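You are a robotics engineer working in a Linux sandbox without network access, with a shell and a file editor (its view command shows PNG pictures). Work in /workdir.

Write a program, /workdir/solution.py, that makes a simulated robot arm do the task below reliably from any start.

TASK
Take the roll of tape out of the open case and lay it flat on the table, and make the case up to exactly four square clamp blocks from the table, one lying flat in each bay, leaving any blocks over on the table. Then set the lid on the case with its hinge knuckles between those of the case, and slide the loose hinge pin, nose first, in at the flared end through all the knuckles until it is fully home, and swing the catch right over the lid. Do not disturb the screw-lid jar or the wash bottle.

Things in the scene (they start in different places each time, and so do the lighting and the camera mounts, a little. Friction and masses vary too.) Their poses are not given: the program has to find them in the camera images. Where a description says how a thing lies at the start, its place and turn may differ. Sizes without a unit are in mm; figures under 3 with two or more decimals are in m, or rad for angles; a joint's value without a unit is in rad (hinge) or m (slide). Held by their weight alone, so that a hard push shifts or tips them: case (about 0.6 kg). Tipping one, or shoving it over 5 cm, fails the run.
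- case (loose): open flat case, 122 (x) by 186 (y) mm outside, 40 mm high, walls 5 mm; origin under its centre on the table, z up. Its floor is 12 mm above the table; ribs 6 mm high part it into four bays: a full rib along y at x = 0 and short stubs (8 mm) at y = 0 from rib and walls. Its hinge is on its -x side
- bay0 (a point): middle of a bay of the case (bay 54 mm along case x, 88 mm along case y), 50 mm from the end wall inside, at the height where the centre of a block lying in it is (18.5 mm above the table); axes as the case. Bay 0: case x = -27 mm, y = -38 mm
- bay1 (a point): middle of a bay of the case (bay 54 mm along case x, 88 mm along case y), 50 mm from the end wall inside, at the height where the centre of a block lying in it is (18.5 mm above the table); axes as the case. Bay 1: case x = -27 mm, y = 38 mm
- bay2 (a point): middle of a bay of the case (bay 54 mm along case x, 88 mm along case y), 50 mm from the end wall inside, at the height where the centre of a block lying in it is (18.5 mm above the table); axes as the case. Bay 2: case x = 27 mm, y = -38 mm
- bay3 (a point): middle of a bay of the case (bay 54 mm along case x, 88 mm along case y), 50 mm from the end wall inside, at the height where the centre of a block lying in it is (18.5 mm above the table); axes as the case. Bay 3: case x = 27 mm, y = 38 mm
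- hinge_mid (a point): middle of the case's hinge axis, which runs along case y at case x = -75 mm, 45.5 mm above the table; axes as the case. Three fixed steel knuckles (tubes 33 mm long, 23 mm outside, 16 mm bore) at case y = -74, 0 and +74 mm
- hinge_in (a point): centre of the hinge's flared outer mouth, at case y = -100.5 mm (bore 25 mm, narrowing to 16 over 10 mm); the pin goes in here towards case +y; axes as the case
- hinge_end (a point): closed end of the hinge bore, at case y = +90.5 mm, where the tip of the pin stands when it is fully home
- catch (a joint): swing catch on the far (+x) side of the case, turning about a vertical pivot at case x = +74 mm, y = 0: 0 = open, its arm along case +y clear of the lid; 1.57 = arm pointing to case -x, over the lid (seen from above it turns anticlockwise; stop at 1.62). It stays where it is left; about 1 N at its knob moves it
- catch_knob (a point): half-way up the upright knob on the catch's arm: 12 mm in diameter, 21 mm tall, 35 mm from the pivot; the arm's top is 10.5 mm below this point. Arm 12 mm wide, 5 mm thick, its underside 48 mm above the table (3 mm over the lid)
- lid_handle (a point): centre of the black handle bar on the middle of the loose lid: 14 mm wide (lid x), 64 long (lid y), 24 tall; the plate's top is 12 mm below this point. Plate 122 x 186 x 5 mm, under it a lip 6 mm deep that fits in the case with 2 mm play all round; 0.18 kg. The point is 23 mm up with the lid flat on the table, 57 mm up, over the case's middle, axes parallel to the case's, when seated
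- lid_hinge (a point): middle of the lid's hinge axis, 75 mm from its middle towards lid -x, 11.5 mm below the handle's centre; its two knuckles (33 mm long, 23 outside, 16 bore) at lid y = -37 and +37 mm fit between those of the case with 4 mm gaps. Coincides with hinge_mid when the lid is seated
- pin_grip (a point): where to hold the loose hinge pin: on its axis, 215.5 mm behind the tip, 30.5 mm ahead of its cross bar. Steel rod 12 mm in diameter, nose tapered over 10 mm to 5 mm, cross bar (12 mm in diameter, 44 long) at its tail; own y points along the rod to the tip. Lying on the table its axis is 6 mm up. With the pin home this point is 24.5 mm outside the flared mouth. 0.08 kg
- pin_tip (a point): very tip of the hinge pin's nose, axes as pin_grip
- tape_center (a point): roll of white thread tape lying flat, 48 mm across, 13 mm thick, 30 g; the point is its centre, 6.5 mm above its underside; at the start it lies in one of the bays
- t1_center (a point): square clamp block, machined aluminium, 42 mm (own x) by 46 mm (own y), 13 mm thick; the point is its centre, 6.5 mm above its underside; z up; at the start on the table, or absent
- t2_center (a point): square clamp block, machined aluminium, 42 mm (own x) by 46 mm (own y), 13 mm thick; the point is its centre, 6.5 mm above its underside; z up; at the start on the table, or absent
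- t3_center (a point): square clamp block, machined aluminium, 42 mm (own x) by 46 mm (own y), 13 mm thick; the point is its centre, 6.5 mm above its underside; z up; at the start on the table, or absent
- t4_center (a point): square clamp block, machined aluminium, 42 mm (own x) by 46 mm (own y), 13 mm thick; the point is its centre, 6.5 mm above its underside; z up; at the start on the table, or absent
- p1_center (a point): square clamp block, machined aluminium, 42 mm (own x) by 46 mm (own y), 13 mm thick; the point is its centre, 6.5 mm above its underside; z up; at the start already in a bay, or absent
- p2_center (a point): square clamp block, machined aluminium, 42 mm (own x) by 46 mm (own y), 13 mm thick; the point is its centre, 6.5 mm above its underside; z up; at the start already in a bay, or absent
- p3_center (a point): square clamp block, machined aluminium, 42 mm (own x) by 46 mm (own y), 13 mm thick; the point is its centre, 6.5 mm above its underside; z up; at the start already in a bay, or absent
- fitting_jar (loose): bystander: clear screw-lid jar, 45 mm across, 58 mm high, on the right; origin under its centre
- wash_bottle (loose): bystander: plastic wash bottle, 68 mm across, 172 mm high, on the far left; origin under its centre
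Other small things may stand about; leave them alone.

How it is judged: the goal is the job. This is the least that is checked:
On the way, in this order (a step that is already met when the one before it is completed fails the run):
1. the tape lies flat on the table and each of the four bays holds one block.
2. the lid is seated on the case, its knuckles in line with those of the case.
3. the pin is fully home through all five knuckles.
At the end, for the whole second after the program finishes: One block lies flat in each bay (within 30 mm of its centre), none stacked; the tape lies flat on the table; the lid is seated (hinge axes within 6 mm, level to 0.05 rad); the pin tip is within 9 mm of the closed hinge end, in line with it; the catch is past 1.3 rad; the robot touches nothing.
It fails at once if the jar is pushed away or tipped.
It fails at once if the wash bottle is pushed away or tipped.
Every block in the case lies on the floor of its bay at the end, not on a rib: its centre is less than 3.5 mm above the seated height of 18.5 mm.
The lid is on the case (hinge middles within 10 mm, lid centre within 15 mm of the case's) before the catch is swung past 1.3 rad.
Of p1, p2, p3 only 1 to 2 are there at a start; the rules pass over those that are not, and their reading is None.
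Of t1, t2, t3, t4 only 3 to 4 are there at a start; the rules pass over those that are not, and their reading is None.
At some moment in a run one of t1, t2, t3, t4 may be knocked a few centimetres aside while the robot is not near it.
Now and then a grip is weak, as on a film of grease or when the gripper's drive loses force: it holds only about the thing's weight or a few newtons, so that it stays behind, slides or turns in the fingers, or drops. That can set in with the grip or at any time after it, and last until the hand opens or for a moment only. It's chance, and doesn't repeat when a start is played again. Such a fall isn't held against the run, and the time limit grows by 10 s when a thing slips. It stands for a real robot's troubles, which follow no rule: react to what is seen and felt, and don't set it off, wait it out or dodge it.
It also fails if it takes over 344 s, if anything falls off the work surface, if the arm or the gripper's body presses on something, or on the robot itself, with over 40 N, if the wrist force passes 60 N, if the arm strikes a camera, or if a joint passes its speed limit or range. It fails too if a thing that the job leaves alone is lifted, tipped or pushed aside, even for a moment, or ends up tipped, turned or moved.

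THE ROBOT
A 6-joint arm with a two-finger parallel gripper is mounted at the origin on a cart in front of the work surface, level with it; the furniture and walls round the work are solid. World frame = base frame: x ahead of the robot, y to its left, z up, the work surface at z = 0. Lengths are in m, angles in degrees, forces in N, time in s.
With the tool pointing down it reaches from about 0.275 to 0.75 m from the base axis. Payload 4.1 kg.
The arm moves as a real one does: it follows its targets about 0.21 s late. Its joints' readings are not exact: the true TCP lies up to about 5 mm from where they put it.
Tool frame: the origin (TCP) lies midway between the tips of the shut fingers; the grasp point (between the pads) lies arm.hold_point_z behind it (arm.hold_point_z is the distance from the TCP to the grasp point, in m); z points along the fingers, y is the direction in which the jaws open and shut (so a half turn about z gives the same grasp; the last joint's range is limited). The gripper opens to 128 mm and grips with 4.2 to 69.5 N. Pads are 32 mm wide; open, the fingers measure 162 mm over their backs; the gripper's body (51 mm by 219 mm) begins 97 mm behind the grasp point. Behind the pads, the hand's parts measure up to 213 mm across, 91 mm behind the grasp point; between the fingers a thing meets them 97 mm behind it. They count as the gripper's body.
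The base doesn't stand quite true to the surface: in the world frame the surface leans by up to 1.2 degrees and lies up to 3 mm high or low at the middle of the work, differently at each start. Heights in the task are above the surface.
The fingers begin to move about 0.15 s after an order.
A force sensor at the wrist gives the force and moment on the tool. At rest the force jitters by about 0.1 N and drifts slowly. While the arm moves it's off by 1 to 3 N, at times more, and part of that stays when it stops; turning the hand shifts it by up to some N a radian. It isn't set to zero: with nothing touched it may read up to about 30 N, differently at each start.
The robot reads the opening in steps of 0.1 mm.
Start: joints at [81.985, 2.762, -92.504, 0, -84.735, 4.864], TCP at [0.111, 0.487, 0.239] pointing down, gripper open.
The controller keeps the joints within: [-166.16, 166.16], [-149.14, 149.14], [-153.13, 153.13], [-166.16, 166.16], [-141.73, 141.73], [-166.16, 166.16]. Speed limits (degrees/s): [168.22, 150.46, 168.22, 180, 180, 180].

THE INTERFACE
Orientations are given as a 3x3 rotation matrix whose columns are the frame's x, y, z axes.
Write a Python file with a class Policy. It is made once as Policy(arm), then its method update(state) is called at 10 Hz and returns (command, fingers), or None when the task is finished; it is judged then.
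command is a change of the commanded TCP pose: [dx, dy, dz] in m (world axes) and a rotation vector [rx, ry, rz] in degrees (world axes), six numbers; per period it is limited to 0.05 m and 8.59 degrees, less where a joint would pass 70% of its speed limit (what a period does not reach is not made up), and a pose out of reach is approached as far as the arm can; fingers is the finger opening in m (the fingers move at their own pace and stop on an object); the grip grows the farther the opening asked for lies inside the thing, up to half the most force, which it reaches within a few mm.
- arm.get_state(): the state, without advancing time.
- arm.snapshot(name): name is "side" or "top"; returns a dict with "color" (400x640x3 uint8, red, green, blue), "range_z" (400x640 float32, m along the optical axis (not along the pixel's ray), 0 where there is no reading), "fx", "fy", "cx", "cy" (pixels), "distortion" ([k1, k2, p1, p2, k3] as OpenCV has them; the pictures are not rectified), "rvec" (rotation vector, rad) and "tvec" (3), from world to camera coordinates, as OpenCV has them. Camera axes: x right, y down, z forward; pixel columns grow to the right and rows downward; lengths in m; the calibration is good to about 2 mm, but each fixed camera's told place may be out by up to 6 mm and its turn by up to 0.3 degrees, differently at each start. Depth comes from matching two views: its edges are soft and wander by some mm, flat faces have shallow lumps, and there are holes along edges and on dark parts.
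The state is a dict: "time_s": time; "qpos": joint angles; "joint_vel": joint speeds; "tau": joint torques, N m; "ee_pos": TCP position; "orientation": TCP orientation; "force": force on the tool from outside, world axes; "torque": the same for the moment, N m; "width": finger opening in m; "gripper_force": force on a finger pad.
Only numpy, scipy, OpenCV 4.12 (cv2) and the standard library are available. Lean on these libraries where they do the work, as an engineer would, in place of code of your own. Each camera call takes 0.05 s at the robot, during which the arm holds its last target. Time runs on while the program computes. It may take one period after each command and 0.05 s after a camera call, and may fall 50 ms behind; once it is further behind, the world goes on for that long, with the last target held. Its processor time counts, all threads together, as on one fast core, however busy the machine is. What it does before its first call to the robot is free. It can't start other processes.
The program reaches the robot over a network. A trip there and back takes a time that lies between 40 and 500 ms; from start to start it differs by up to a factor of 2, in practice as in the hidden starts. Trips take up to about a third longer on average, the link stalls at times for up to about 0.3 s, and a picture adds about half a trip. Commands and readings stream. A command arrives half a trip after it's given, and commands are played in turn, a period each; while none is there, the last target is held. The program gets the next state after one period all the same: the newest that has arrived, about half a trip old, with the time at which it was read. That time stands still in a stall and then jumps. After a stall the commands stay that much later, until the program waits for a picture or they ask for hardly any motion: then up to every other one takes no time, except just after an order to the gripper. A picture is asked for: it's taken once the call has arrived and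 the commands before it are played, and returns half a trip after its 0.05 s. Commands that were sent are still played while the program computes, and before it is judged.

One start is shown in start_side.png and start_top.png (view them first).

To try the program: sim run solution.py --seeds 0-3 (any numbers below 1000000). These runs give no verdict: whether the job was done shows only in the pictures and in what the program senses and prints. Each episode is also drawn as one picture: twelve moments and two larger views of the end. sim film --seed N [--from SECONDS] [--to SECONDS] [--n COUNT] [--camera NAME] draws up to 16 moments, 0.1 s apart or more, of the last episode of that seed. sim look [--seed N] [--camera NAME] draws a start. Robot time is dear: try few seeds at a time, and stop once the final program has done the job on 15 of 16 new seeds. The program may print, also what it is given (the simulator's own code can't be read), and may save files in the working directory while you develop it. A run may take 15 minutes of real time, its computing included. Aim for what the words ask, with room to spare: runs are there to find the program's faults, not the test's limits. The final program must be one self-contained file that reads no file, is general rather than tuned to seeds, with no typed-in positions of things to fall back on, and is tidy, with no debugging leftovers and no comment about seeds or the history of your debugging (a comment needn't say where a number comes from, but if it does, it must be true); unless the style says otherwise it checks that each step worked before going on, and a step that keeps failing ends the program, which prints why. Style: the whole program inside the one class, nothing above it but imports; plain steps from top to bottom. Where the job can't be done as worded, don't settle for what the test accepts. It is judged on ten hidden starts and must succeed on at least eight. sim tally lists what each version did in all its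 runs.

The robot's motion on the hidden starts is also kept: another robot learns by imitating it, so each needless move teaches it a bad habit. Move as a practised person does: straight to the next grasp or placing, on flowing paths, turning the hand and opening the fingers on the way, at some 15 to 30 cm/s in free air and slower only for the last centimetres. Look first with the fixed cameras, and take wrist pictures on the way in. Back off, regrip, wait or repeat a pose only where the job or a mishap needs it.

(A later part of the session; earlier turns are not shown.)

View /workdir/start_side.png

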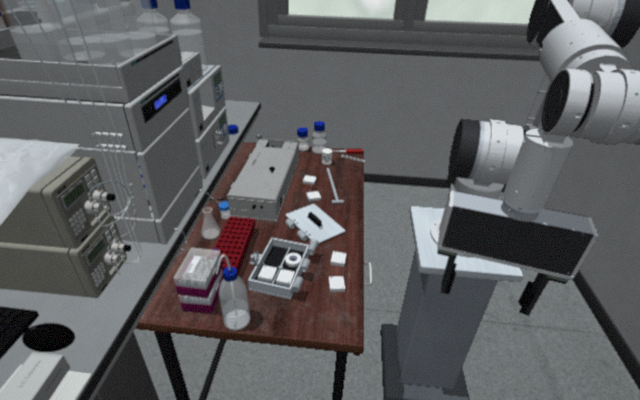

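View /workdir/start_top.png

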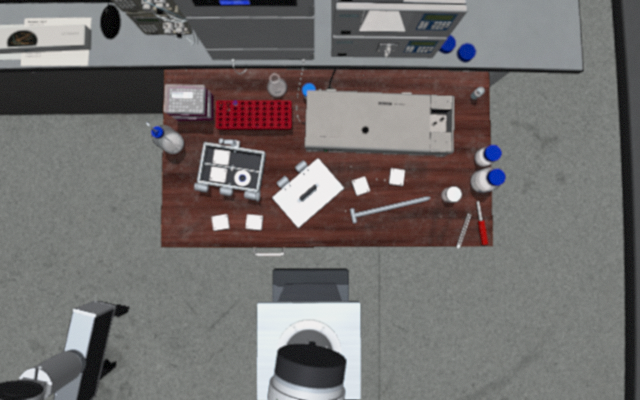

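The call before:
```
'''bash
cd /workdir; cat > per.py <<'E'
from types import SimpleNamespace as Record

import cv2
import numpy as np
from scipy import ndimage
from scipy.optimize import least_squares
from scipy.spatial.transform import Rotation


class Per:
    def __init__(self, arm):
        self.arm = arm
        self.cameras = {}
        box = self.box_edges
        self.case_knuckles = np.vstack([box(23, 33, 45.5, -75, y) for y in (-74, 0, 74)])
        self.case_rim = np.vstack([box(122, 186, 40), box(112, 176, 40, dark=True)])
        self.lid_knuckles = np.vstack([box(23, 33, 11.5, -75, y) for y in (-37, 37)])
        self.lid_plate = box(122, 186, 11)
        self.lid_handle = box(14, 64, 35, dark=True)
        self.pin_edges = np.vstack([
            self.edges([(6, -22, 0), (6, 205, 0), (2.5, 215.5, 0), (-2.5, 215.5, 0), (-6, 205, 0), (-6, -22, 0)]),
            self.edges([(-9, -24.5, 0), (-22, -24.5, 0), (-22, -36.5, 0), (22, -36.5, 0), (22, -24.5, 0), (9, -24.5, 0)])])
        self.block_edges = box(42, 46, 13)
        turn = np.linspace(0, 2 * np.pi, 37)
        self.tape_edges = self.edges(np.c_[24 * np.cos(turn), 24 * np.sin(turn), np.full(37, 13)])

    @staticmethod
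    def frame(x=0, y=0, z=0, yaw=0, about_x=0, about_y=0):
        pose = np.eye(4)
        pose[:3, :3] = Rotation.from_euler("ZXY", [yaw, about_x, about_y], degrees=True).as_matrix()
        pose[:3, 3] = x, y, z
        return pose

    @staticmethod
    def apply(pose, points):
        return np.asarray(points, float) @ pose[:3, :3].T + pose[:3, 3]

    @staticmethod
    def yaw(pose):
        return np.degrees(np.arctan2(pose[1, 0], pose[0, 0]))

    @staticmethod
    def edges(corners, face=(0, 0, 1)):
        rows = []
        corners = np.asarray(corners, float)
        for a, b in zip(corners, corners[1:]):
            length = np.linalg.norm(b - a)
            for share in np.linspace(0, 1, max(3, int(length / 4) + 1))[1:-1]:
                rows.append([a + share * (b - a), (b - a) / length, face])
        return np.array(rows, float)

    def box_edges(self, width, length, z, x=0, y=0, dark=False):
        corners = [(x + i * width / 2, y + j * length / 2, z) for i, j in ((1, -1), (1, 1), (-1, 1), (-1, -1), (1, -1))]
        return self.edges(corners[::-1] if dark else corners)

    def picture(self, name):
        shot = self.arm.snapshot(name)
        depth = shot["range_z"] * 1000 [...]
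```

View /workdir/m.png

```text
0 case 0.64 [536.72 134.38   0.   -10.24] 0.91 0.64 0.26
0 lid 0.79 [431.94 -55.46   0.    82.13] 1.0 0.48 0.13
0 pin 1.0 [ 546.3  -407.7     6.      0.11] 1.0 0.12 0.13
   blk 1.0 [ 436.9  -212.99   -1.91  139.6 ] [ -36.51 -359.58   -1.91  149.84] [ 1.    0.47  0.58 12.16 16.02 22.64]
   blk 0.97 [383.56 188.97   0.27  41.5 ] [-160.42   26.51    0.27   51.74] [ 1.    0.74  0.53 14.76  1.89 25.34]
   blk 0.96 [404.77 390.79   0.33  31.  ] [-175.41  228.88    0.33   41.24] [ 1.    0.74  0.56 13.36 14.04 23.84]
   blk 0.88 [517.9  179.16  11.03 168.64] [-26.48  40.72  11.03 178.88] [ 1.    0.47  0.56  9.82 20.13 24.2 ]
   blk 0.88 [571.9  167.1   11.4  168.52] [ 28.8   38.45  11.4  178.76] [ 1.    0.47  0.67  8.82 20.   23.22]
   blk 0.53 [483.05 221.74  28.07 161.89] [-68.34  76.44  28.07 172.13] [ 0.58  0.61  0.47 23.13  6.27 25.24]
   blk 0.52 [598.98 130.68  26.71  -3.54] [61.92  7.43 26.71  6.7 ] [ 0.53  0.5   0.39 20.43 11.15 20.99]
   blk 0.52 [808.4   98.7   33.03 120.7 ] [273.7   13.16  33.03 130.93] [ 0.61  0.45  0.5  14.54 24.46 23.12]
   blk 0.52 [510.42 -26.5   -4.69 172.04] [   2.7  -162.99   -4.69 -177.72] [ 0.5   0.5   0.39  0.54  0.52 13.88]
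   blk 0.52 [354.18 -84.6   -1.66  -5.66] [-140.72 -247.93   -1.66    4.58] [ 0.5   0.5   0.39  0.6   0.51 13.48]
   blk 0.51 [366.87  -4.44  -1.93  82.22] [-142.48 -166.79   -1.93   92.46] [ 0.5   0.5   0.39  0.44  0.43 11.56]
   blk 0.51 [ 499.31 -104.61   -4.42  171.57] [   5.66 -241.83   -4.42 -178.19] [ 0.5   0.5   0.42  0.44  0.47 12.79]
   blk 0.51 [ 595.83 -533.39   27.11  104.46] [ 176.82 -646.64   27.11  114.7 ] [ 0.73  0.79  0.88 16.09 12.66  6.32]
   blk 0.45 [ 459.99 -122.15    0.87   -6.01] [ -29.93 -266.08    0.87    4.22] [ 0.26  0.26  0.31 14.52 22.01 19.66]
   blk 0.44 [472.85 150.93  26.98 152.44] [-65.79   4.94  26.98 162.68] [ 0.42  0.39  0.86 24.13 34.5  12.02]
   blk 0.44 [ 386.75 -111.89   -0.6    -7.24] [-103.82 -269.     -0.6     3.  ] [ 0.26  0.39  0.36 15.64 20.78 14.18]
   blk 0.42 [489.21 107.02   7.62 169.4 ] [-41.9  -35.36   7.62 179.63] [ 0.45  0.34  0.25 24.58 20.73 36.38]
   tape 0.85 [-24.91 -34.73   6.26] 0.8888888888888888
   tape 0.42 [ 43.91 -71.38   2.54] 0.4444444444444444
      side case [-5.79  5.09  0.17] 0.87
      side lid [-5.5   5.39 -0.16] 0.99
      side pin [-3.89 -2.02  0.17] 0.96
      side b [-6.12  2.1   2.04] 0.97
      side b [-5.99  3.63  0.39] 0.97
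      side b [-6.55  3.34  0.39] 1.0
      knuckles [5.74 1.79 0.5 ] cpu 0.3809974500000002 2.6393309549999997
1 case 0.64 [561.07 236.03   0.     9.36] 0.93 0.69 0.27
1 lid 0.8 [ 429.83   25.62    0.   -167.81] 1.0 0.35 0.09
1 pin 1.0 [ 493.7  -184.34    6.    177.45] 1.0 0.03 0.12
   blk 0.98 [ 429.18 -412.58    0.92    3.04] [-235.59 -618.54    0.92   -6.32] [ 1.    0.47  0.61 11.34 18.36 22.55]
   blk 0.97 [ 427.49 -218.11   -2.26   25.55] [-205.63 -426.38   -2.26   16.19] [ 1.    0.47  0.64 11.48 15.47 22.32]
   blk 0.95 [428.34 313.27   1.33  31.18] [-118.41   97.79    1.33   21.82] [ 1.    0.5   0.58 11.11 15.78 22.48]
   blk 0.94 [415.42 194.41  -1.48  29.09] [-150.48  -17.39   -1.48   19.73] [ 1.    0.47  0.56 11.54 15.69 22.62]
   blk 0.82 [529.27 266.77  11.99   9.56] [-26.38  35.5   11.99   0.2 ] [ 1.    0.47  0.64  7.82 23.59 23.6 ]
   blk 0.64 [505.07 148.36  35.6   23.41] [-69.51 -77.4   35.6   14.05] [ 0.63  0.55  0.47 20.71 19.57 18.11]
   blk 0.63 [487.67 300.63  31.9   92.96] [-61.92  75.67  31.9   83.61] [ 0.66  0.61  0.47  5.99 13.44 23.68]
   blk 0.55 [802.33 104.71  30.88 161.35] [ 216.7  -168.8    30.88  152.  ] [ 0.56  0.56  0.57 21.52 20.08 21.43]
   blk 0.54 [628.73 255.84  25.07 164.72] [ 69.97   8.54  25.07 155.36] [ 0.55  0.45  0.31 26.15 24.2  30.16]
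   blk 0.53 [485.04 -35.18  -2.47  12.12] [-119.11 -255.24   -2.47    2.77] [ 0.53  0.53  0.39  0.76  0.79 12.63]
   blk 0.52 [404.59 -52.55  -4.29  12.68] [-201.32 -259.3    -4.29    3.32] [ 0.5   0.5   0.39  0.27  0.24 14.49]
   blk 0.51 [454.89 103.75  -1.8   11.94] [-126.28 -113.26   -1.8     2.58] [ 0.53  0.53  0.44  0.67  1.14 12.44]
   blk 0.51 [376.18  88.85  -2.2  102.16] [-206.36 -115.16   -2.2    92.8 ] [ 0.5   0.5   0.39  0.4   0.4  14.96]
   blk 0.51 [497.8  231.57  22.98 158.6 ] [-63.15   5.88  22.98 149.24] [ 0.37  0.55  0.36 29.91 23.09 26.98]
   blk 0.45 [ 699.21 -391.45   39.72   88.53] [  34.28 -641.59   39.72   79.17] [ 0.5   0.5   0.39  3.65  0.23 13.91]
   blk 0.45 [ 590.93 -529.5    22.05  100.55] [ -95.   -760.2    22.05   91.19] [ 0.79  0.86  0.95 12.91  9.46  3.23]
   blk 0.42 [483.72  73.47   0.27  99.67] [-102.75 -147.82    0.27   90.31] [ 0.37  0.39  0.31 15.61  2.27 15.35]
   blk 0.4 [ 517.12 -508.46   28.34  130.53] [-164.4  -727.44   28.34  121.17] [ 0.68  0.68  0.57 14.2  16.61 15.78]
   tape 0.91 [26.68 38.09  9.43] 1.0
   tape 0.46 [-65.3  -77.75  30.05] 0.4444444444444444
      side case [ 2.84 -7.29 -0.11] 0.92
      side lid [ 2.26 -5.8  -0.18] 1.0
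      side pin [ 2.27 -6.66 -0.13] 0.98
      side b [0. 0. 0.] 0
      side b [ 2.85 -8.62  0.96] 1.0
      side b [ 3.61 -6.68 -0.1 ] 1.0
      knuckles [4.79 2.69 0.54] cpu 0.21896092699999947 1.9083987960000002
2 case 0.61 [564.77 282.11   0.    -8.29] 0.94 0.6 0.27
2 lid 0.77 [525.1   71.39   0.   -64.81] 1.0 0.46 0.09
2 pin 1.0 [ 374.72 -399.79    6.    -11.93] 1.0 0.03 0.09
   blk 0.97 [445.53 390.79  -0.85 120.52] [-133.68   90.35   -0.85  128.82] [ 1.    0.53  0.56 12.43 14.8  22.28]
   blk 0.95 [ 507.2  -382.58    0.48    9.6 ] [  38.92 -666.04    0.48   17.9 ] [ 1.    0.47  0.58 12.7  16.5  22.83]
   blk 0.95 [ 483.15 -304.44   -3.72  167.06] [   3.85 -592.19   -3.72  175.35] [ 1.    0.47  0.58 13.38 15.58 23.16]
   blk 0.92 [405.22 269.92  -1.73 168.69] [-156.13  -35.08   -1.73  176.99] [ 1.    0.47  0.58 13.74 16.39 23.88]
   blk 0.86 [586.71 241.54  11.28 170.46] [ 27.56 -36.98  11.28 178.75] [ 1.    0.47  0.61  9.75 18.77 23.24]
   blk 0.78 [543.38 324.81  11.95 169.95] [-27.34  39.17  11.95 178.24] [ 1.    0.47  0.61  9.69 21.79 23.27]
   blk 0.61 [508.43 368.15  30.87 147.97] [-68.17  77.01  30.87 156.26] [ 0.45  0.53  0.78 29.68 18.57 14.44]
   blk 0.56 [492.14 215.69  34.3   82.15] [-62.29 -76.2   34.3   90.44] [ 0.58  0.58  0.58 10.18 13.57 16.62]
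   blk 0.56 [813.6   95.38  26.76  44.52] [ 273.17 -148.88   26.76   52.81] [ 0.45  0.63  0.59 23.14 15.86 20.64]
   blk 0.53 [572.28 139.55  -2.14 115.93] [  27.99 -139.99   -2.14  124.23] [ 0.5   0.5   0.42  0.27  0.19 12.91]
   blk 0.53 [608.42  67.14  -2.56  25.66] [  74.2  -206.43   -2.56   33.96] [ 0.5   0.5   0.42  0.13  0.11 13.43]
   blk 0.52 [478.35   4.01  -3.05 115.58] [ -45.4  -287.66   -3.05  123.88] [ 0.5   0.5   0.39  0.52  0.44 13.55]
   blk 0.51 [442.66  78.31  -2.34 115.  ] [ -91.44 -219.29   -2.34  123.3 ] [ 0.5   0.5   0.42  0.14  0.15 12.92]
   blk 0.51 [ 600.19 -534.53   25.01  107.89] [ 152.86 -802.98   25.01  116.19] [ 0.75  0.67  0.95 15.55 16.41  3.32]
   blk 0.5 [500.68 295.07  28.08 143.24] [-65.29   3.58  28.08 151.53] [ 0.45  0.45  0.39 27.49 24.58 22.97]
   blk 0.5 [532.48 145.24  -0.41  24.09] [ -12.21 -140.1    -0.41   32.39] [ 0.39  0.26  0.39 11.18 20.36 10.94]
   blk 0.45 [630.01 282.42  17.98   3.17] [64.51  9.72 17.98 11.47] [ 0.51  0.34  0.44 22.83 19.59 22.07]
   blk 0.42 [540.54  35.49  -2.29 114.3 ] [  11.59 -247.54   -2.29  122.59] [ 0.45  0.47  0.36 16.08  1.75 15.  ]
   tape 0.84 [-25.81 -35.11   7.41] 1.0
   tape 0.43 [-63.04   5.64  23.71] 0.4166666666666667
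      side case [2.45 4.94 0.11] 0.8
      side lid [ 3.36  4.04 -0.03] 0.87
      side pin [4.26 0.96 0.21] 0.98
      side b [0.93 5.49 0.81] 0.66
      side b [ 3.44 14.39 -0.61] 0.74
      side b [4.89 8.35 0.06] 0.74
      knuckles [5.27 1.68 0.36] cpu 0.1920396550000003 2.138694868
3 case 0.61 [551.54 205.99   0.     1.84] 0.97 0.61 0.27
3 lid 0.78 [520.1  -21.22   0.   -10.69] 1.0 0.46 0.12
3 pin 0.99 [ 445.83 -353.51    6.      4.63] 1.0 -0.0 0.15
   blk 0.98 [ 540.23 -312.44   -0.26   -1.86] [ -27.97 -517.8    -0.26   -3.7 ] [ 1.    0.47  0.58 14.06 16.17 23.92]
   blk 0.93 [407.23 283.12  -1.95  -5.11] [-141.76   81.73   -1.95   -6.95] [ 0.82  0.5   0.53 17.2  17.12 26.27]
   blk 0.93 [ 538.22 -206.12   -2.98   16.95] [ -26.56 -411.47   -2.98   15.11] [ 1.    0.47  0.56 16.99 17.16 26.05]
   blk 0.93 [410.66 149.66  -0.98  13.64] [-142.62  -51.78   -0.98   11.8 ] [ 0.97  0.47  0.5  17.23 17.91 26.51]
   blk 0.85 [580.21 169.42  13.07   1.85] [ 27.48 -37.48  13.07   0.01] [ 1.    0.5   0.61  9.93 19.02 24.18]
   blk 0.64 [487.6  281.93  23.36  84.51] [-61.47  77.95  23.36  82.67] [ 0.66  0.55  0.44  7.84 25.67 21.73]
   blk 0.63 [490.18 127.3   34.72   2.96] [-63.86 -76.68  34.72   1.12] [ 0.5   0.63  0.5   8.38  7.87 18.51]
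   blk 0.52 [494.9   58.17  -1.23  80.3 ] [ -61.36 -145.93   -1.23   78.46] [ 0.5   0.5   0.39  0.42  0.49 12.47]
   blk 0.52 [805.44  92.47  29.64 138.83] [ 250.12 -121.62   29.64  136.98] [ 0.56  0.51  0.59 16.83 20.71 20.19]
   blk 0.52 [ 545.39 -100.47   -1.26   79.81] [ -16.   -306.11   -1.26   77.97] [ 0.5   0.5   0.39  0.24  0.24 14.57]
   blk 0.51 [573.96  41.11  -2.06 -10.76] [  17.11 -165.52   -2.06  -12.6 ] [ 0.5   0.5   0.44  0.89  0.87 12.57]
   blk 0.51 [467.73 -86.05  -3.44  79.04] [ -93.15 -289.2    -3.44   77.2 ] [ 0.5   0.5   0.44  0.73  0.72 11.36]
   blk 0.5 [ 595.47 -539.82   26.85  113.35] [  19.94 -746.84   26.85  111.51] [ 0.74  0.62  0.91 15.16 16.82  4.8 ]
   blk 0.48 [494.   216.45  19.24 138.91] [-57.17  12.3   19.24 137.07] [ 0.32  0.29  0.33 30.15 24.06 17.26]
   blk 0.47 [613.47 215.03  22.07  14.43] [62.19  7.04 22.07 12.59] [ 0.5   0.47  0.42 21.28  9.86 22.03]
   blk 0.43 [452.66 -48.78  -1.42  76.  ] [-107.02 -251.46   -1.42   74.16] [ 0.37  0.21  0.39 17.27 22.51 11.74]
   tape 0.8 [-24.92  36.42  10.29] 0.8611111111111112
   tape 0.42 [ 132.65 -610.26   42.85] 0.3888888888888889
      side case [ 0.21 10.22 -0.27] 0.89
      side lid [-0.83 10.41 -0.1 ] 0.98
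      side pin [-1.72  5.94 -0.21] 0.97
      side b [-2.62 11.29 -1.02] 1.0
      side b [ 0.38  6.95 -4.31] 1.0
      side b [-0.82  6.95 -0.61] 1.0
      knuckles [5.25 2.5  0.55] cpu 0.14377275300000036 2.0429734879999994
4 case 0.65 [506.66 344.25   0.    -8.85] 0.97 0.59 0.23
4 lid 0.79 [ 422.45   93.16    0.   -171.13] 1.0 0.4 0.11
4 pin 1.0 [ 362.08 -275.45    6.    -14.56] 1.0 -0.06 0.1
   blk 0.97 [ 446.43 -243.18    1.18  123.3 ] [  30.89 -589.7     1.18  132.16] [ 1.    0.53  0.64  9.59 15.59 21.03]
   blk 0.94 [ 527.67 -355.77    1.19  140.99] [ 128.5  -688.45    1.19  149.85] [ 1.    0.47  0.67 10.95 16.04 21.24]
   blk 0.9 [360.06 289.07  -1.45  45.67] [-136.36  -77.08   -1.45   54.52] [ 1.    0.5   0.64 11.92 14.6  22.24]
   blk 0.88 [527.83 304.49  11.76 170.29] [ 27.04 -36.03  11.76 179.15] [ 1.    0.47  0.67  6.7  21.38 21.99]
   blk 0.87 [474.13 310.91   9.76 171.37] [ -27.01  -37.95    9.76 -179.78] [ 1.    0.47  0.64  6.47 21.64 20.56]
   blk 0.57 [433.61 279.49  29.81  82.75] [-62.22 -75.23  29.81  91.61] [ 0.61  0.55  0.47  8.59  6.92 20.18]
   blk 0.52 [802.31  94.87  32.33  43.07] [ 330.51 -200.9    32.33   51.92] [ 0.51  0.47  0.65 21.2  24.8  19.59]
   blk 0.52 [449.92 171.43  -2.17  98.06] [ -29.47 -179.49   -2.17  106.92] [ 0.5   0.5   0.42  0.48  0.45 12.12]
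   blk 0.51 [370.65 157.19  -2.47   9.41] [-105.61 -205.77   -2.47   18.26] [ 0.5   0.5   0.39  0.21  0.22 14.48]
   blk 0.51 [392.75  16.61  -0.91   8.41] [ -62.13 -341.27   -0.91   17.27] [ 0.5   0.5   0.42  0.4   0.42 14.6 ]
   blk 0.51 [474.13  29.23  -3.95   9.5 ] [  16.34 -316.27   -3.95   18.35] [ 0.5   0.5   0.36  0.23  0.25 12.49]
   blk 0.49 [443.02 354.37  29.91  61.77] [-64.44   0.2   29.91  70.63] [ 0.39  0.45  0.75 22.23 29.46 10.32]
   blk 0.47 [571.75 371.12   7.53  75.77] [60.17 36.57  7.53 84.62] [ 0.54  0.49  0.5  11.77 15.37 17.51]
   blk 0.45 [ 588.22 -535.83   19.73  107.81] [ 216.04 -857.04   19.73  116.67] [ 0.77  0.76  0.95 15.36 13.09  3.57]
   blk 0.44 [489.03  67.56  -1.42  95.4 ] [  25.17 -276.11   -1.42  104.25] [ 0.29  0.34  0.33 15.51 19.77 17.16]
   blk 0.42 [477.94 140.92   0.21  95.04] [   2.91 -205.32    0.21  103.9 ] [ 0.26  0.39  0.33 15.11 10.43 14.93]
   tape 0.83 [29.03 41.88  7.85] 1.0
   tape 0.48 [ 301.81 -701.05   39.89] 0.3611111111111111
      side case [ 4.43 -2.11  0.19] 0.98
      side lid [ 5.77 -1.71  0.27] 1.0
      side pin [ 8.29 -8.41  0.36] 0.98
      side b [ 8.24  1.12 -0.17] 1.0
      side b [ 8.21  2.78 -0.11] 1.0
      side b [ 4.87 -5.17 -0.26] 1.0
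      knuckles [4.91 2.6  0.37] cpu 0.19219248499999964 2.081177167
5 case 0.56 [518.44 316.67   0.    -4.5 ] 0.97 0.59 0.24
5 lid 0.81 [538.08   7.72   0.   -22.6 ] 1.0 0.39 0.09
5 pin 1.0 [ 422.07 -174.65    6.   -164.54] 1.0 -0.08 0.1
   blk 1.0 [ 537.58 -339.64   -1.41  137.4 ] [  70.52 -652.79   -1.41  141.9 ] [ 1.    0.5   0.64  9.19 14.72 19.7 ]
   blk 0.99 [437.28 147.36  -0.95  96.24] [ -67.65 -175.16   -0.95  100.73] [ 1.    0.5   0.67  7.97 15.17 18.98]
   blk 0.96 [ 505.09 -196.91   -3.18   68.34] [  26.94 -513.05   -3.18   72.84] [ 1.    0.47  0.67  8.93 15.49 20.1 ]
   blk 0.93 [378.25 272.18  -1.63 114.85] [-136.27  -55.34   -1.63  119.34] [ 1.    0.58  0.69  8.39 13.32 18.49]
   blk 0.85 [548.67 352.61  10.18 173.3 ] [ 27.32  38.2   10.18 177.8 ] [ 1.    0.58  0.67  5.75 20.64 21.22]
   blk 0.58 [444.81 244.62  33.3   10.19] [-67.76 -77.6   33.3   14.69] [ 0.61  0.53  0.39 21.81 13.06 25.04]
   blk 0.54 [454.1  325.68  24.   152.84] [-64.85   3.93  24.   157.34] [ 0.39  0.53  0.39 28.26 24.45 29.35]
   blk 0.52 [530.11  90.22  -2.55  68.16] [  29.38 -224.84   -2.55   72.66] [ 0.5   0.5   0.39  0.16  0.17 13.05]
   blk 0.52 [582.63 320.39  18.01  12.85] [63.7   8.74 18.01 17.34] [ 0.5   0.5   0.5  18.95 22.46 18.43]
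   blk 0.52 [602.75  60.2   -3.    67.21] [ 104.15 -249.07   -3.     71.7 ] [ 0.5   0.5   0.39  0.36  0.28 13.52]
   blk 0.51 [473.73 -44.78  -2.05  67.43] [ -16.25 -363.84   -2.05   71.92] [0.5  0.5  0.42 0.16 0.19 9.77]
   blk 0.51 [546.16 -74.78  -0.35  67.38] [  58.31 -388.08   -0.35   71.88] [ 0.5   0.5   0.39  0.21  0.21 13.89]
   blk 0.47 [790.29  95.37  24.08   0.69] [ 288.35 -199.32   24.08    5.18] [ 0.47  0.47  0.59 14.89 18.26 16.75]
   blk 0.46 [560.87 278.89   9.   177.47] [  45.26  -34.35    9.   -178.04] [ 0.47  0.39  0.25 27.31 24.83 23.65]
   blk 0.43 [467.61  -3.7   -2.86  63.29] [ -25.57 -323.38   -2.86   67.78] [ 0.24  0.34  0.33 16.02  5.23 14.14]
   blk 0.42 [496.82  67.11  -3.05  67.71] [  -2.   -250.49   -3.05   72.2 ] [ 0.39  0.37  0.33 14.49 12.06 15.29]
   tape 0.93 [ 26.96 -34.23   8.03] 1.0
   tape 0.46 [-64.34  78.4   29.35] 0.4722222222222222
      side case [-0.51  1.58  0.15] 0.96
      side lid [1.63 3.01 0.42] 0.99
      side pin [ 0.97 -0.26  0.43] 1.0
      side b [2.34 2.58 0.35] 1.0
      side b [ 0.32 -1.3  -2.55] 1.0
      side b [ 2.23 -1.08  0.05] 1.0
      knuckles [5.11 3.16 0.73] cpu 0.1502629769999988 1.7923926250000015
6 case 0.6 [552.49 248.96   0.    -2.28] 0.9 0.62 0.26
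6 lid 0.8 [ 431.34   17.06    0.   -155.59] 1.0 0.21 0.12
6 pin 1.0 [ 425.63 -341.69    6.     -2.25] 1.0 -0.03 0.11
   blk 0.99 [ 496.1  -306.39   -1.02   49.22] [ -34.22 -557.16   -1.02   51.51] [ 1.    0.58  0.69  6.38 14.93 18.46]
   blk 0.98 [430.25 272.72  -1.5   87.45] [-123.09   18.87   -1.5    89.73] [ 1.    0.66  0.69  6.27 13.85 17.72]
   blk 0.96 [ 506.44 -194.55    0.83  111.41] [ -28.34 -444.99    0.83  113.69] [ 1.    0.76  0.69  4.66 13.71 17.56]
   blk 0.86 [528.21 285.96  11.54 176.94] [-25.74  36.    11.54 179.22] [ 0.95  0.37  0.72  7.1  21.9  16.73]
   blk 0.63 [480.44 175.21  33.69   8.95] [-69.05 -76.57  33.69  11.24] [ 0.5   0.45  0.5  24.49 23.57 13.62]
   blk 0.58 [487.48 327.38  32.09 154.53] [-68.09  75.77  32.09 156.81] [ 0.45  0.45  0.39 31.15 19.64 29.29]
   blk 0.52 [436.59  98.79  -1.23 114.14] [-109.83 -154.68   -1.23  116.42] [ 0.53  0.53  0.44  0.8   0.41 13.03]
   blk 0.51 [426.09 -65.01  -2.72 114.58] [-113.79 -318.76   -2.72  116.86] [ 0.5   0.5   0.39  0.3   0.31 14.05]
   blk 0.51 [496.39 -32.92  -2.52 114.58] [ -44.82 -283.9    -2.52  116.86] [ 0.53  0.53  0.47  0.6   0.83 10.08]
   blk 0.51 [365.9   67.25  -4.43 114.92] [-179.2  -189.01   -4.43  117.2 ] [ 0.5   0.5   0.39  0.14  0.15 14.42]
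   blk 0.51 [488.9  256.16  28.73 149.02] [-63.83   4.66  28.73 151.31] [ 0.47  0.42  0.67 20.37 27.15 14.26]
   blk 0.49 [614.89 254.79  22.47   7.64] [62.12  8.31 22.47  9.93] [ 0.55  0.45  0.42 20.39 14.42 23.89]
   blk 0.43 [472.15  76.86  -0.83 111.54] [ -73.43 -175.17   -0.83  113.82] [ 0.26  0.39  0.33 15.25  6.08 17.  ]
   blk 0.42 [631.16 402.49  32.73  42.48] [ 72.49 156.55  32.73  44.76] [ 0.58  0.64  0.57 18.77 17.2  17.02]
   blk 0.42 [807.1   93.29  28.39  61.83] [ 260.61 -145.41   28.39   64.11] [ 0.51  0.64  0.59 21.76 19.47 19.33]
   blk 0.4 [503.08   9.05  -0.81 112.85] [ -39.82 -241.7    -0.81  115.14] [ 0.24  0.37  0.33 16.47  8.92 16.31]
   tape 0.92 [-24.24 -36.71  10.65] 0.9444444444444444
      side case [ 0.8   9.14 -0.44] 0.94
      side lid [-1.3  10.76 -0.35] 1.0
      side pin [-2.68  5.05 -0.31] 0.97
      side b [-2.05 11.21 -1.1 ] 0.97
      side b [ 0.73  7.62 -0.75] 0.97
      side b [-1.76 12.39  0.21] 0.97
      knuckles [4.95 2.46 0.26] cpu 0.15590143000000012 2.229362420000001
7 case 0.7 [570.13 245.21   0.    -5.61] 0.98 0.58 0.22
7 lid 0.79 [503.67 -13.92   0.     9.66] 1.0 0.36 0.11
7 pin 0.98 [ 427.12 -342.6     6.     -7.02] 1.0 -0.02 0.12
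   blk 1.0 [ 533.42 -197.28   -2.16  163.84] [   6.75 -443.96   -2.16  169.45] [ 1.    0.5   0.64  8.31 15.86 19.63]
   blk 0.99 [ 541.06 -311.35   -0.84   16.33] [  25.51 -556.74   -0.84   21.94] [ 1.    0.5   0.67  8.7  16.11 19.88]
   blk 0.99 [397.11 154.96   0.46   1.35] [-163.37 -106.75    0.46    6.96] [ 1.    0.47  0.64  7.05 16.73 20.01]
   blk 0.97 [402.78 260.72  -2.31 167.1 ] [-168.07   -0.94   -2.31  172.71] [ 1.    0.47  0.64  8.15 16.23 20.58]
   blk 0.96 [603.1  282.3   11.64  -5.15] [29.18 40.13 11.64  0.47] [ 1.    0.5   0.67  4.58 20.99 19.73]
   blk 0.84 [538.9  211.96  16.32  -4.52] [-27.82 -36.15  16.32   1.1 ] [ 1.    0.47  0.69  4.61 22.41 18.08]
   blk 0.64 [509.73 327.76  30.2  152.94] [-68.19  76.25  30.2  158.56] [ 0.45  0.71  0.44 29.68  7.17 24.66]
   blk 0.58 [500.92 175.47  33.86  86.75] [-62.06 -76.18  33.86  92.37] [ 0.55  0.58  0.61  7.37  8.92 16.48]
   blk 0.53 [451.32  49.32  -2.38   9.39] [ -99.08 -206.58   -2.38   15.01] [ 0.53  0.53  0.36  0.53  1.36 12.77]
   blk 0.51 [554.54 -79.45  -2.33  99.64] [  16.25 -324.64   -2.33  105.25] [ 0.5   0.5   0.39  0.31  0.31 14.55]
   blk 0.51 [810.2   95.87  33.01  47.18] [ 253.53 -125.14   33.01   52.79] [ 0.56  0.53  0.7  21.72 17.3  16.32]
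   blk 0.51 [475.21 -91.05  -3.42   9.14] [ -61.57 -343.94   -3.42   14.75] [ 0.53  0.5   0.39  0.37  1.35 11.63]
   blk 0.51 [529.72  64.53  -0.3   99.86] [ -22.54 -183.77   -0.3   105.47] [ 0.5   0.5   0.42  0.52  0.5  12.73]
   blk 0.49 [635.3  249.2   17.81  -1.22] [64.47 10.34 17.81  4.39] [ 0.55  0.55  0.53 17.17 13.8  13.31]
   blk 0.45 [578.47 284.56   7.97  -1.96] [ 4.45 39.97  7.97  3.65] [ 0.47  0.37  0.39 12.85 18.57 17.06]
   blk 0.44 [532.59 287.61   9.92 175.22] [ -41.51   38.52    9.92 -179.17] [ 0.47  0.34  1.   19.32 29.13  3.79]
   blk 0.43 [449.16 -61.36   0.38  99.85] [ -90.4  -316.94    0.38  105.46] [ 0.24  0.37  0.36 15.17 18.79 15.23]
   tape 0.87 [-25.32  38.73   8.64] 1.0
   tape 0.44 [63.8  12.47 16.89] 0.5555555555555556
      side case [-1.13  3.95 -0.02] 0.97
      side lid [-1.36  5.9   0.06] 1.0
      side pin [-1.47 -0.08 -0.16] 0.97
      side b [-1.49  2.95  0.33] 1.0
      side b [-1.14  5.76 -0.04] 1.0
      side b [-0.73  4.05  1.03] 1.0
      knuckles [5.31 2.86 0.66] cpu 0.1916693649999992 2.0764382240000003
8 case 0.68 [532.69 205.16   0.     5.9 ] 0.93 0.63 0.21
8 lid 0.81 [500.01 -29.46   0.    -2.55] 0.98 0.53 0.14
8 pin 1.0 [ 420.75 -347.42    6.     -7.99] 1.0 0.09 0.12
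   blk 0.97 [ 518.93 -189.21   -0.53  113.83] [ -54.21 -390.87   -0.53  107.93] [ 1.    0.5   0.56 11.29 16.01 21.39]
   blk 0.95 [ 539.06 -397.3    -2.15   11.2 ] [ -55.58 -599.93   -2.15    5.3 ] [ 1.    0.47  0.56 12.85 17.48 22.53]
   blk 0.94 [377.53 346.35   0.83  97.27] [-139.83  156.38    0.83   91.38] [ 1.    0.5   0.61  9.27 15.22 20.96]
   blk 0.92 [415.06 131.84  -1.21 107.37] [-124.54  -60.85   -1.21  101.47] [ 1.    0.47  0.56 10.15 16.62 21.66]
   blk 0.81 [512.96 164.81  10.3    5.34] [-23.77 -38.11  10.3   -0.56] [ 0.84  0.42  0.61 15.13 20.94 20.47]
   blk 0.6 [457.16 274.48  27.13 164.3 ] [-68.01  76.71  27.13 158.4 ] [ 0.47  0.63  0.39 30.67  8.82 25.83]
   blk 0.59 [808.82  93.47  28.69  44.61] [ 263.19 -139.47   28.69   38.71] [ 0.37  0.56  0.61 24.05 16.65 20.78]
   blk 0.54 [600.99 223.15  19.4  168.69] [ 69.78  10.87  19.4  162.79] [ 0.47  0.53  0.44 24.39 18.95 17.67]
   blk 0.52 [476.06 216.62  13.45 142.62] [-55.15  17.22  13.45 136.73] [ 0.39  0.37  0.33 25.25 25.72 21.67]
   blk 0.51 [544.49  40.34  -3.52  -2.94] [  -5.2  -165.16   -3.52   -8.84] [ 0.5   0.5   0.42  0.62  0.54 13.56]
   blk 0.51 [478.22 122.61  35.94  99.36] [-62.67 -76.52  35.94  93.46] [ 0.53  0.53  0.39 11.49  9.34 30.13]
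   blk 0.51 [463.49  45.88  -6.11  88.66] [ -85.21 -151.33   -6.11   82.76] [ 0.5   0.5   0.39  0.13  0.18 12.13]
   blk 0.51 [ 535.98 -105.     -4.2    87.72] [ -28.6  -308.86   -4.2    81.82] [ 0.5   0.5   0.36  0.38  0.34 13.85]
   blk 0.51 [ 457.66 -100.97   -2.6    87.06] [-106.09 -296.8    -2.6    81.16] [ 0.5   0.5   0.39  0.27  0.25 12.68]
   blk 0.48 [ 594.9  -541.01   18.78  117.28] [ -14.79 -748.62   18.78  111.38] [ 0.69  0.78  0.87 17.05 16.08  5.86]
   blk 0.47 [436.21 -64.3    1.25  86.23] [-123.67 -258.12    1.25   80.33] [ 0.39  0.24  0.36 11.7  20.69 15.82]
   blk 0.42 [439.29   9.21   1.37  82.92] [-113.04 -185.32    1.37   77.02] [ 0.32  0.37  0.36 14.48  2.78 16.74]
   tape 0.8 [-27.02  38.88   8.9 ] 0.8888888888888888
   tape 0.42 [-64.3   79.29  24.17] 0.4166666666666667
      side case [-1.56 -5.92  0.05] 0.92
      side lid [-1.85 -5.58  0.14] 1.0
      side pin [ -2.35 -10.83  -0.06] 0.97
      side b [-1.81 -4.17  0.75] 1.0
      side b [-1.63 -5.39  0.74] 1.0
      side b [-1.92 -5.61  0.2 ] 1.0
      knuckles [4.67 2.58 0.54] cpu 0.14736053500000068 2.2405511649999994
9 case 0.56 [513.62 287.83   0.     5.66] 0.94 0.63 0.27
9 lid 0.81 [529.52   7.16   0.   -33.76] 1.0 0.4 0.07
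9 pin 0.99 [ 517.   -386.13    6.     41.86] 1.0 0.01 0.08
   blk 0.97 [423.41 116.49  -0.55  12.16] [-106.66 -161.61   -0.55    6.51] [ 1.    0.47  0.58  9.35 15.88 20.15]
   blk 0.96 [ 552.55 -221.63   -0.64  101.54] [ -11.49 -510.81   -0.64   95.88] [ 1.    0.5   0.61  9.75 16.27 21.14]
   blk 0.95 [ 547.26 -302.16    0.76   82.15] [ -24.69 -590.42    0.76   76.49] [ 1.    0.47  0.64 10.7  16.64 21.44]
   blk 0.86 [482.23 322.77  11.82   3.79] [-27.79  37.87  11.82  -1.87] [ 1.    0.47  0.58  6.2  23.27 21.87]
   blk 0.59 [453.4  205.07  33.36  20.5 ] [-68.08 -76.41  33.36  14.84] [ 0.63  0.5   0.44 21.6  26.94 23.19]
   blk 0.57 [812.36  99.11  32.28 131.87] [ 278.68 -217.25   32.28  126.21] [ 0.57  0.38  0.61 14.63 23.19 22.28]
   blk 0.52 [456.25 -31.84  -2.31  56.5 ] [ -88.61 -312.45   -2.31   50.85] [ 0.5   0.5   0.39  0.06  0.09 12.82]
   blk 0.52 [575.94 301.43  22.04  21.08] [63.36  7.39 22.04 15.42] [ 0.42  0.47  0.44 26.26  9.69 20.79]
   blk 0.51 [524.32 -74.77  -2.62 146.5 ] [ -25.1  -361.89   -2.62  140.85] [ 0.5   0.5   0.39  0.13  0.07 14.13]
   blk 0.51 [537.85  90.12  -3.69  56.95] [   4.62 -199.13   -3.69   51.29] [ 0.5   0.5   0.39  0.1   0.06 11.56]
   blk 0.51 [602.71  46.18  -1.56  56.13] [  64.83 -249.25   -1.56   50.47] [ 0.5   0.5   0.39  0.15  0.12 13.62]
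   blk 0.46 [498.89  72.36   2.95  55.23] [ -35.9  -212.96    2.95   49.57] [ 0.32  0.24  0.33 14.26 22.79 17.52]
   blk 0.46 [457.88   9.87   2.08  52.18] [ -82.88 -271.11    2.08   46.52] [ 0.29  0.34  0.33 15.42 20.06 17.31]
   blk 0.45 [513.72 269.69   3.87  48.19] [ -1.68 -18.05   3.87  42.53] [ 0.45  0.42  0.33 16.45 17.66 12.65]
   blk 0.44 [ 600.78 -532.88   25.47   99.5 ] [   5.82 -825.31   25.47   93.84] [ 0.72  0.75  0.87 13.28 11.86  6.14]
   tape 0.92 [-24.5  -34.73   9.24] 0.9166666666666666
   tape 0.43 [ 128.21 -697.34   42.78] 0.3888888888888889
      side case [-5.65  5.06  0.34] 0.95
      side lid [-3.67  6.35  0.47] 0.92
      side pin [0.19 2.26 0.48] 0.99
      side b [-4.86  3.32  1.73] 1.0
      side b [-2.43  7.18  0.22] 1.0
      side b [-2.1   9.6  -0.38] 1.0
      knuckles [5.53 2.29 0.26] cpu 0.5816021980000023 1.8919983219999992
10 case 0.57 [572.27 215.58   0.    -7.22] 0.88 0.69 0.31
10 lid 0.77 [481.73 -36.06   0.   -91.49] 1.0 0.39 0.14
10 pin 0.98 [ 411.8  -331.03    6.     -7.24] 1.0 -0.05 0.15
   blk 0.95 [433.62 376.46   1.22 114.54] [-157.76  142.19    1.22  121.76] [ 1.    0.47  0.58  9.95 15.43 21.33]
   blk 0.94 [445.13 169.66  -0.39 107.06] [-120.36  -61.53   -0.39  114.28] [ 1.    0.5   0.56 11.3  15.95 21.75]
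   blk 0.93 [ 493.31 -270.02   -1.2    66.5 ] [ -17.32 -491.67   -1.2    73.72] [ 1.    0.47  0.56 14.78 16.87 24.9 ]
   blk 0.82 [603.68 251.7   11.62 173.97] [  26.63   39.78   11.62 -178.82] [ 0.97  0.47  0.53  9.42 18.86 23.71]
   blk 0.57 [514.28 299.14  31.26 152.34] [-68.03  75.62  31.26 159.55] [ 0.53  0.61  0.42 27.95 14.15 26.44]
   blk 0.52 [501.81 147.63  34.45  84.86] [-61.36 -76.26  34.45  92.08] [ 0.55  0.61  0.47  9.51 12.85 21.19]
   blk 0.51 [555.91   1.29  -1.94 179.1 ] [  10.7  -214.65   -1.94 -173.68] [ 0.5   0.5   0.39  0.08  0.1  10.21]
   blk 0.51 [552.79 -79.31  -2.73  89.46] [  17.72 -294.99   -2.73   96.67] [ 0.5   0.5   0.39  0.39  0.4  14.89]
   blk 0.51 [407.29 -72.8   -3.31 178.08] [-127.44 -306.82   -3.31 -174.7 ] [ 0.5   0.5   0.39  0.07  0.06 14.62]
   blk 0.51 [409.55   4.44  -2.13  -1.79] [-134.91 -229.91   -2.13    5.43] [ 0.5   0.5   0.39  0.08  0.1  13.83]
   blk 0.5 [635.34 216.06  20.42  11.1 ] [62.51  8.4  20.42 18.32] [ 0.47  0.37  0.39 17.24 22.41 19.03]
   blk 0.45 [ 594.05 -532.86   21.09  105.3 ] [ 115.64 -739.77   21.09  112.52] [ 0.75  0.78  0.91 14.96 12.45  4.72]
   blk 0.44 [807.41  97.52  29.24  43.23] [248.11 -87.58  29.24  50.45] [ 0.46  0.57  0.59 22.91 20.65 22.68]
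   blk 0.43 [505.6  223.09  29.48  53.63] [-67.09  -0.92  29.48  60.85] [ 0.39  0.47  0.5  31.3  27.44 37.61]
   blk 0.4 [ 704.76 -416.65   43.6     2.59] [ 210.87 -610.57   43.6     9.81] [ 0.38  0.37  0.28 10.78 14.5  20.1 ]
   tape 0.82 [-25.97  42.     8.22] 0.9722222222222222
   tape 0.41 [-65.33  77.94  28.67] 0.4166666666666667
      side case [0.82 4.09 0.02] 0.88
      side lid [0.8  3.67 0.43] 0.91
      side pin [ 0.82 -5.14  0.14] 0.97
      side b [-0.99  5.16 -0.05] 1.0
      side b [-0.02  2.56 -0.8 ] 1.0
      side b [ 1.69  1.15 -0.11] 0.95
      knuckles [5.13 3.43 1.19] cpu 0.1615772110000009 1.7707070770000009
11 case 0.59 [546.23 224.2    0.    -9.82] 0.88 0.67 0.28
11 lid 0.83 [505.24 -11.98   0.     6.92] 0.91 0.38 0.18
11 pin 1.0 [ 427.88 -360.62    6.     -6.38] 1.0 0.07 0.09
   blk 0.99 [398.67 267.19  -0.99 157.49] [-152.73   17.19   -0.99  167.31] [ 1.    0.5   0.61 11.02 17.22 21.8 ]
   blk 0.96 [388.74 171.62  -1.9  167.34] [-146.22  -78.67   -1.9   177.16] [ 1.    0.47  0.61 10.91 17.64 21.76]
   blk 0.96 [ 535.65 -313.65    0.04  163.14] [  81.29 -531.78    0.04  172.96] [ 1.    0.47  0.58 12.66 16.03 22.84]
   blk 0.92 [512.37 194.08  10.97 171.12] [ -28.24  -35.45   10.97 -179.07] [ 1.    0.53  0.61  7.16 23.68 21.26]
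   blk 0.89 [527.64 266.31  13.11 169.89] [-25.5   38.32  13.11 179.71] [ 0.95  0.5   0.64 11.83 19.33 23.01]
   blk 0.65 [ 462.52  159.95   32.74 -177.62] [ -71.53  -77.58   32.74 -167.8 ] [ 0.61  0.58  0.56 21.73 18.23 16.09]
   blk 0.64 [491.28 309.89  31.83 148.85] [-68.76  75.06  31.83 158.67] [ 0.55  0.68  0.44 28.72 11.55 24.82]
   blk 0.58 [798.95  92.42  32.27  90.81] [271.48 -86.75  32.27 100.63] [ 0.59  0.35  0.61 17.02 26.35 18.19]
   blk 0.52 [ 587.94 -538.33   21.98  103.1 ] [ 171.13 -744.24   21.98  112.92] [ 0.72  0.75  0.86 13.33 14.78  6.06]
   blk 0.52 [474.45 -89.19   0.62  96.52] [ -17.29 -321.04    0.62  106.34] [0.53 0.53 0.47 1.37 1.74 9.2 ]
   blk 0.51 [534.97  65.29  -1.88  96.98] [  16.   -158.5    -1.88  106.79] [ 0.5   0.5   0.39  0.48  0.5  10.38]
   blk 0.5 [456.98  55.75  -1.24  97.02] [ -59.23 -181.2    -1.24  106.84] [0.5  0.5  0.42 0.82 1.08 8.33]
   blk 0.5 [554.47 -77.62  -3.33   7.1 ] [  59.58 -295.99   -3.33   16.92] [ 0.5   0.5   0.39  0.58  0.6  13.86]
   blk 0.47 [610.97 248.35  12.93  73.81] [59.67 34.84 12.93 83.63] [ 0.51  0.4   0.52 12.45 25.49 15.34]
   blk 0.47 [447.95 -56.93   1.29  95.2 ] [ -48.91 -293.77    1.29  105.01] [ 0.32  0.24  0.33 13.51 22.35 18.82]
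   blk 0.45 [439.07  16.18   1.46  92.85] [ -70.12 -223.24    1.46  102.66] [ 0.26  0.37  0.31 14.86  4.66 19.04]
   blk 0.45 [612.41 218.36  24.5   13.13] [66.2   5.53 24.5  22.95] [ 0.45  0.42  0.25 24.47 24.33 28.91]
   tape 0.94 [27.49 38.17 11.11] 1.0
   tape 0.5 [59.91 30.12 15.19] 0.48484848484848486
      side case [16.6  -0.19  0.38] 0.57
      side lid [17.45  0.71  0.36] 0.9
      side pin [18.88 -5.56  0.22] 0.94
      side b [15.25 -3.33  1.22] 0.76
      side b [15.97 -5.15  0.93] 0.76
      side b [16.53 -1.2   0.37] 0.76
      knuckles [5.   1.65 0.5 ] cpu 0.14165913299999744 2.1427199710000018
```

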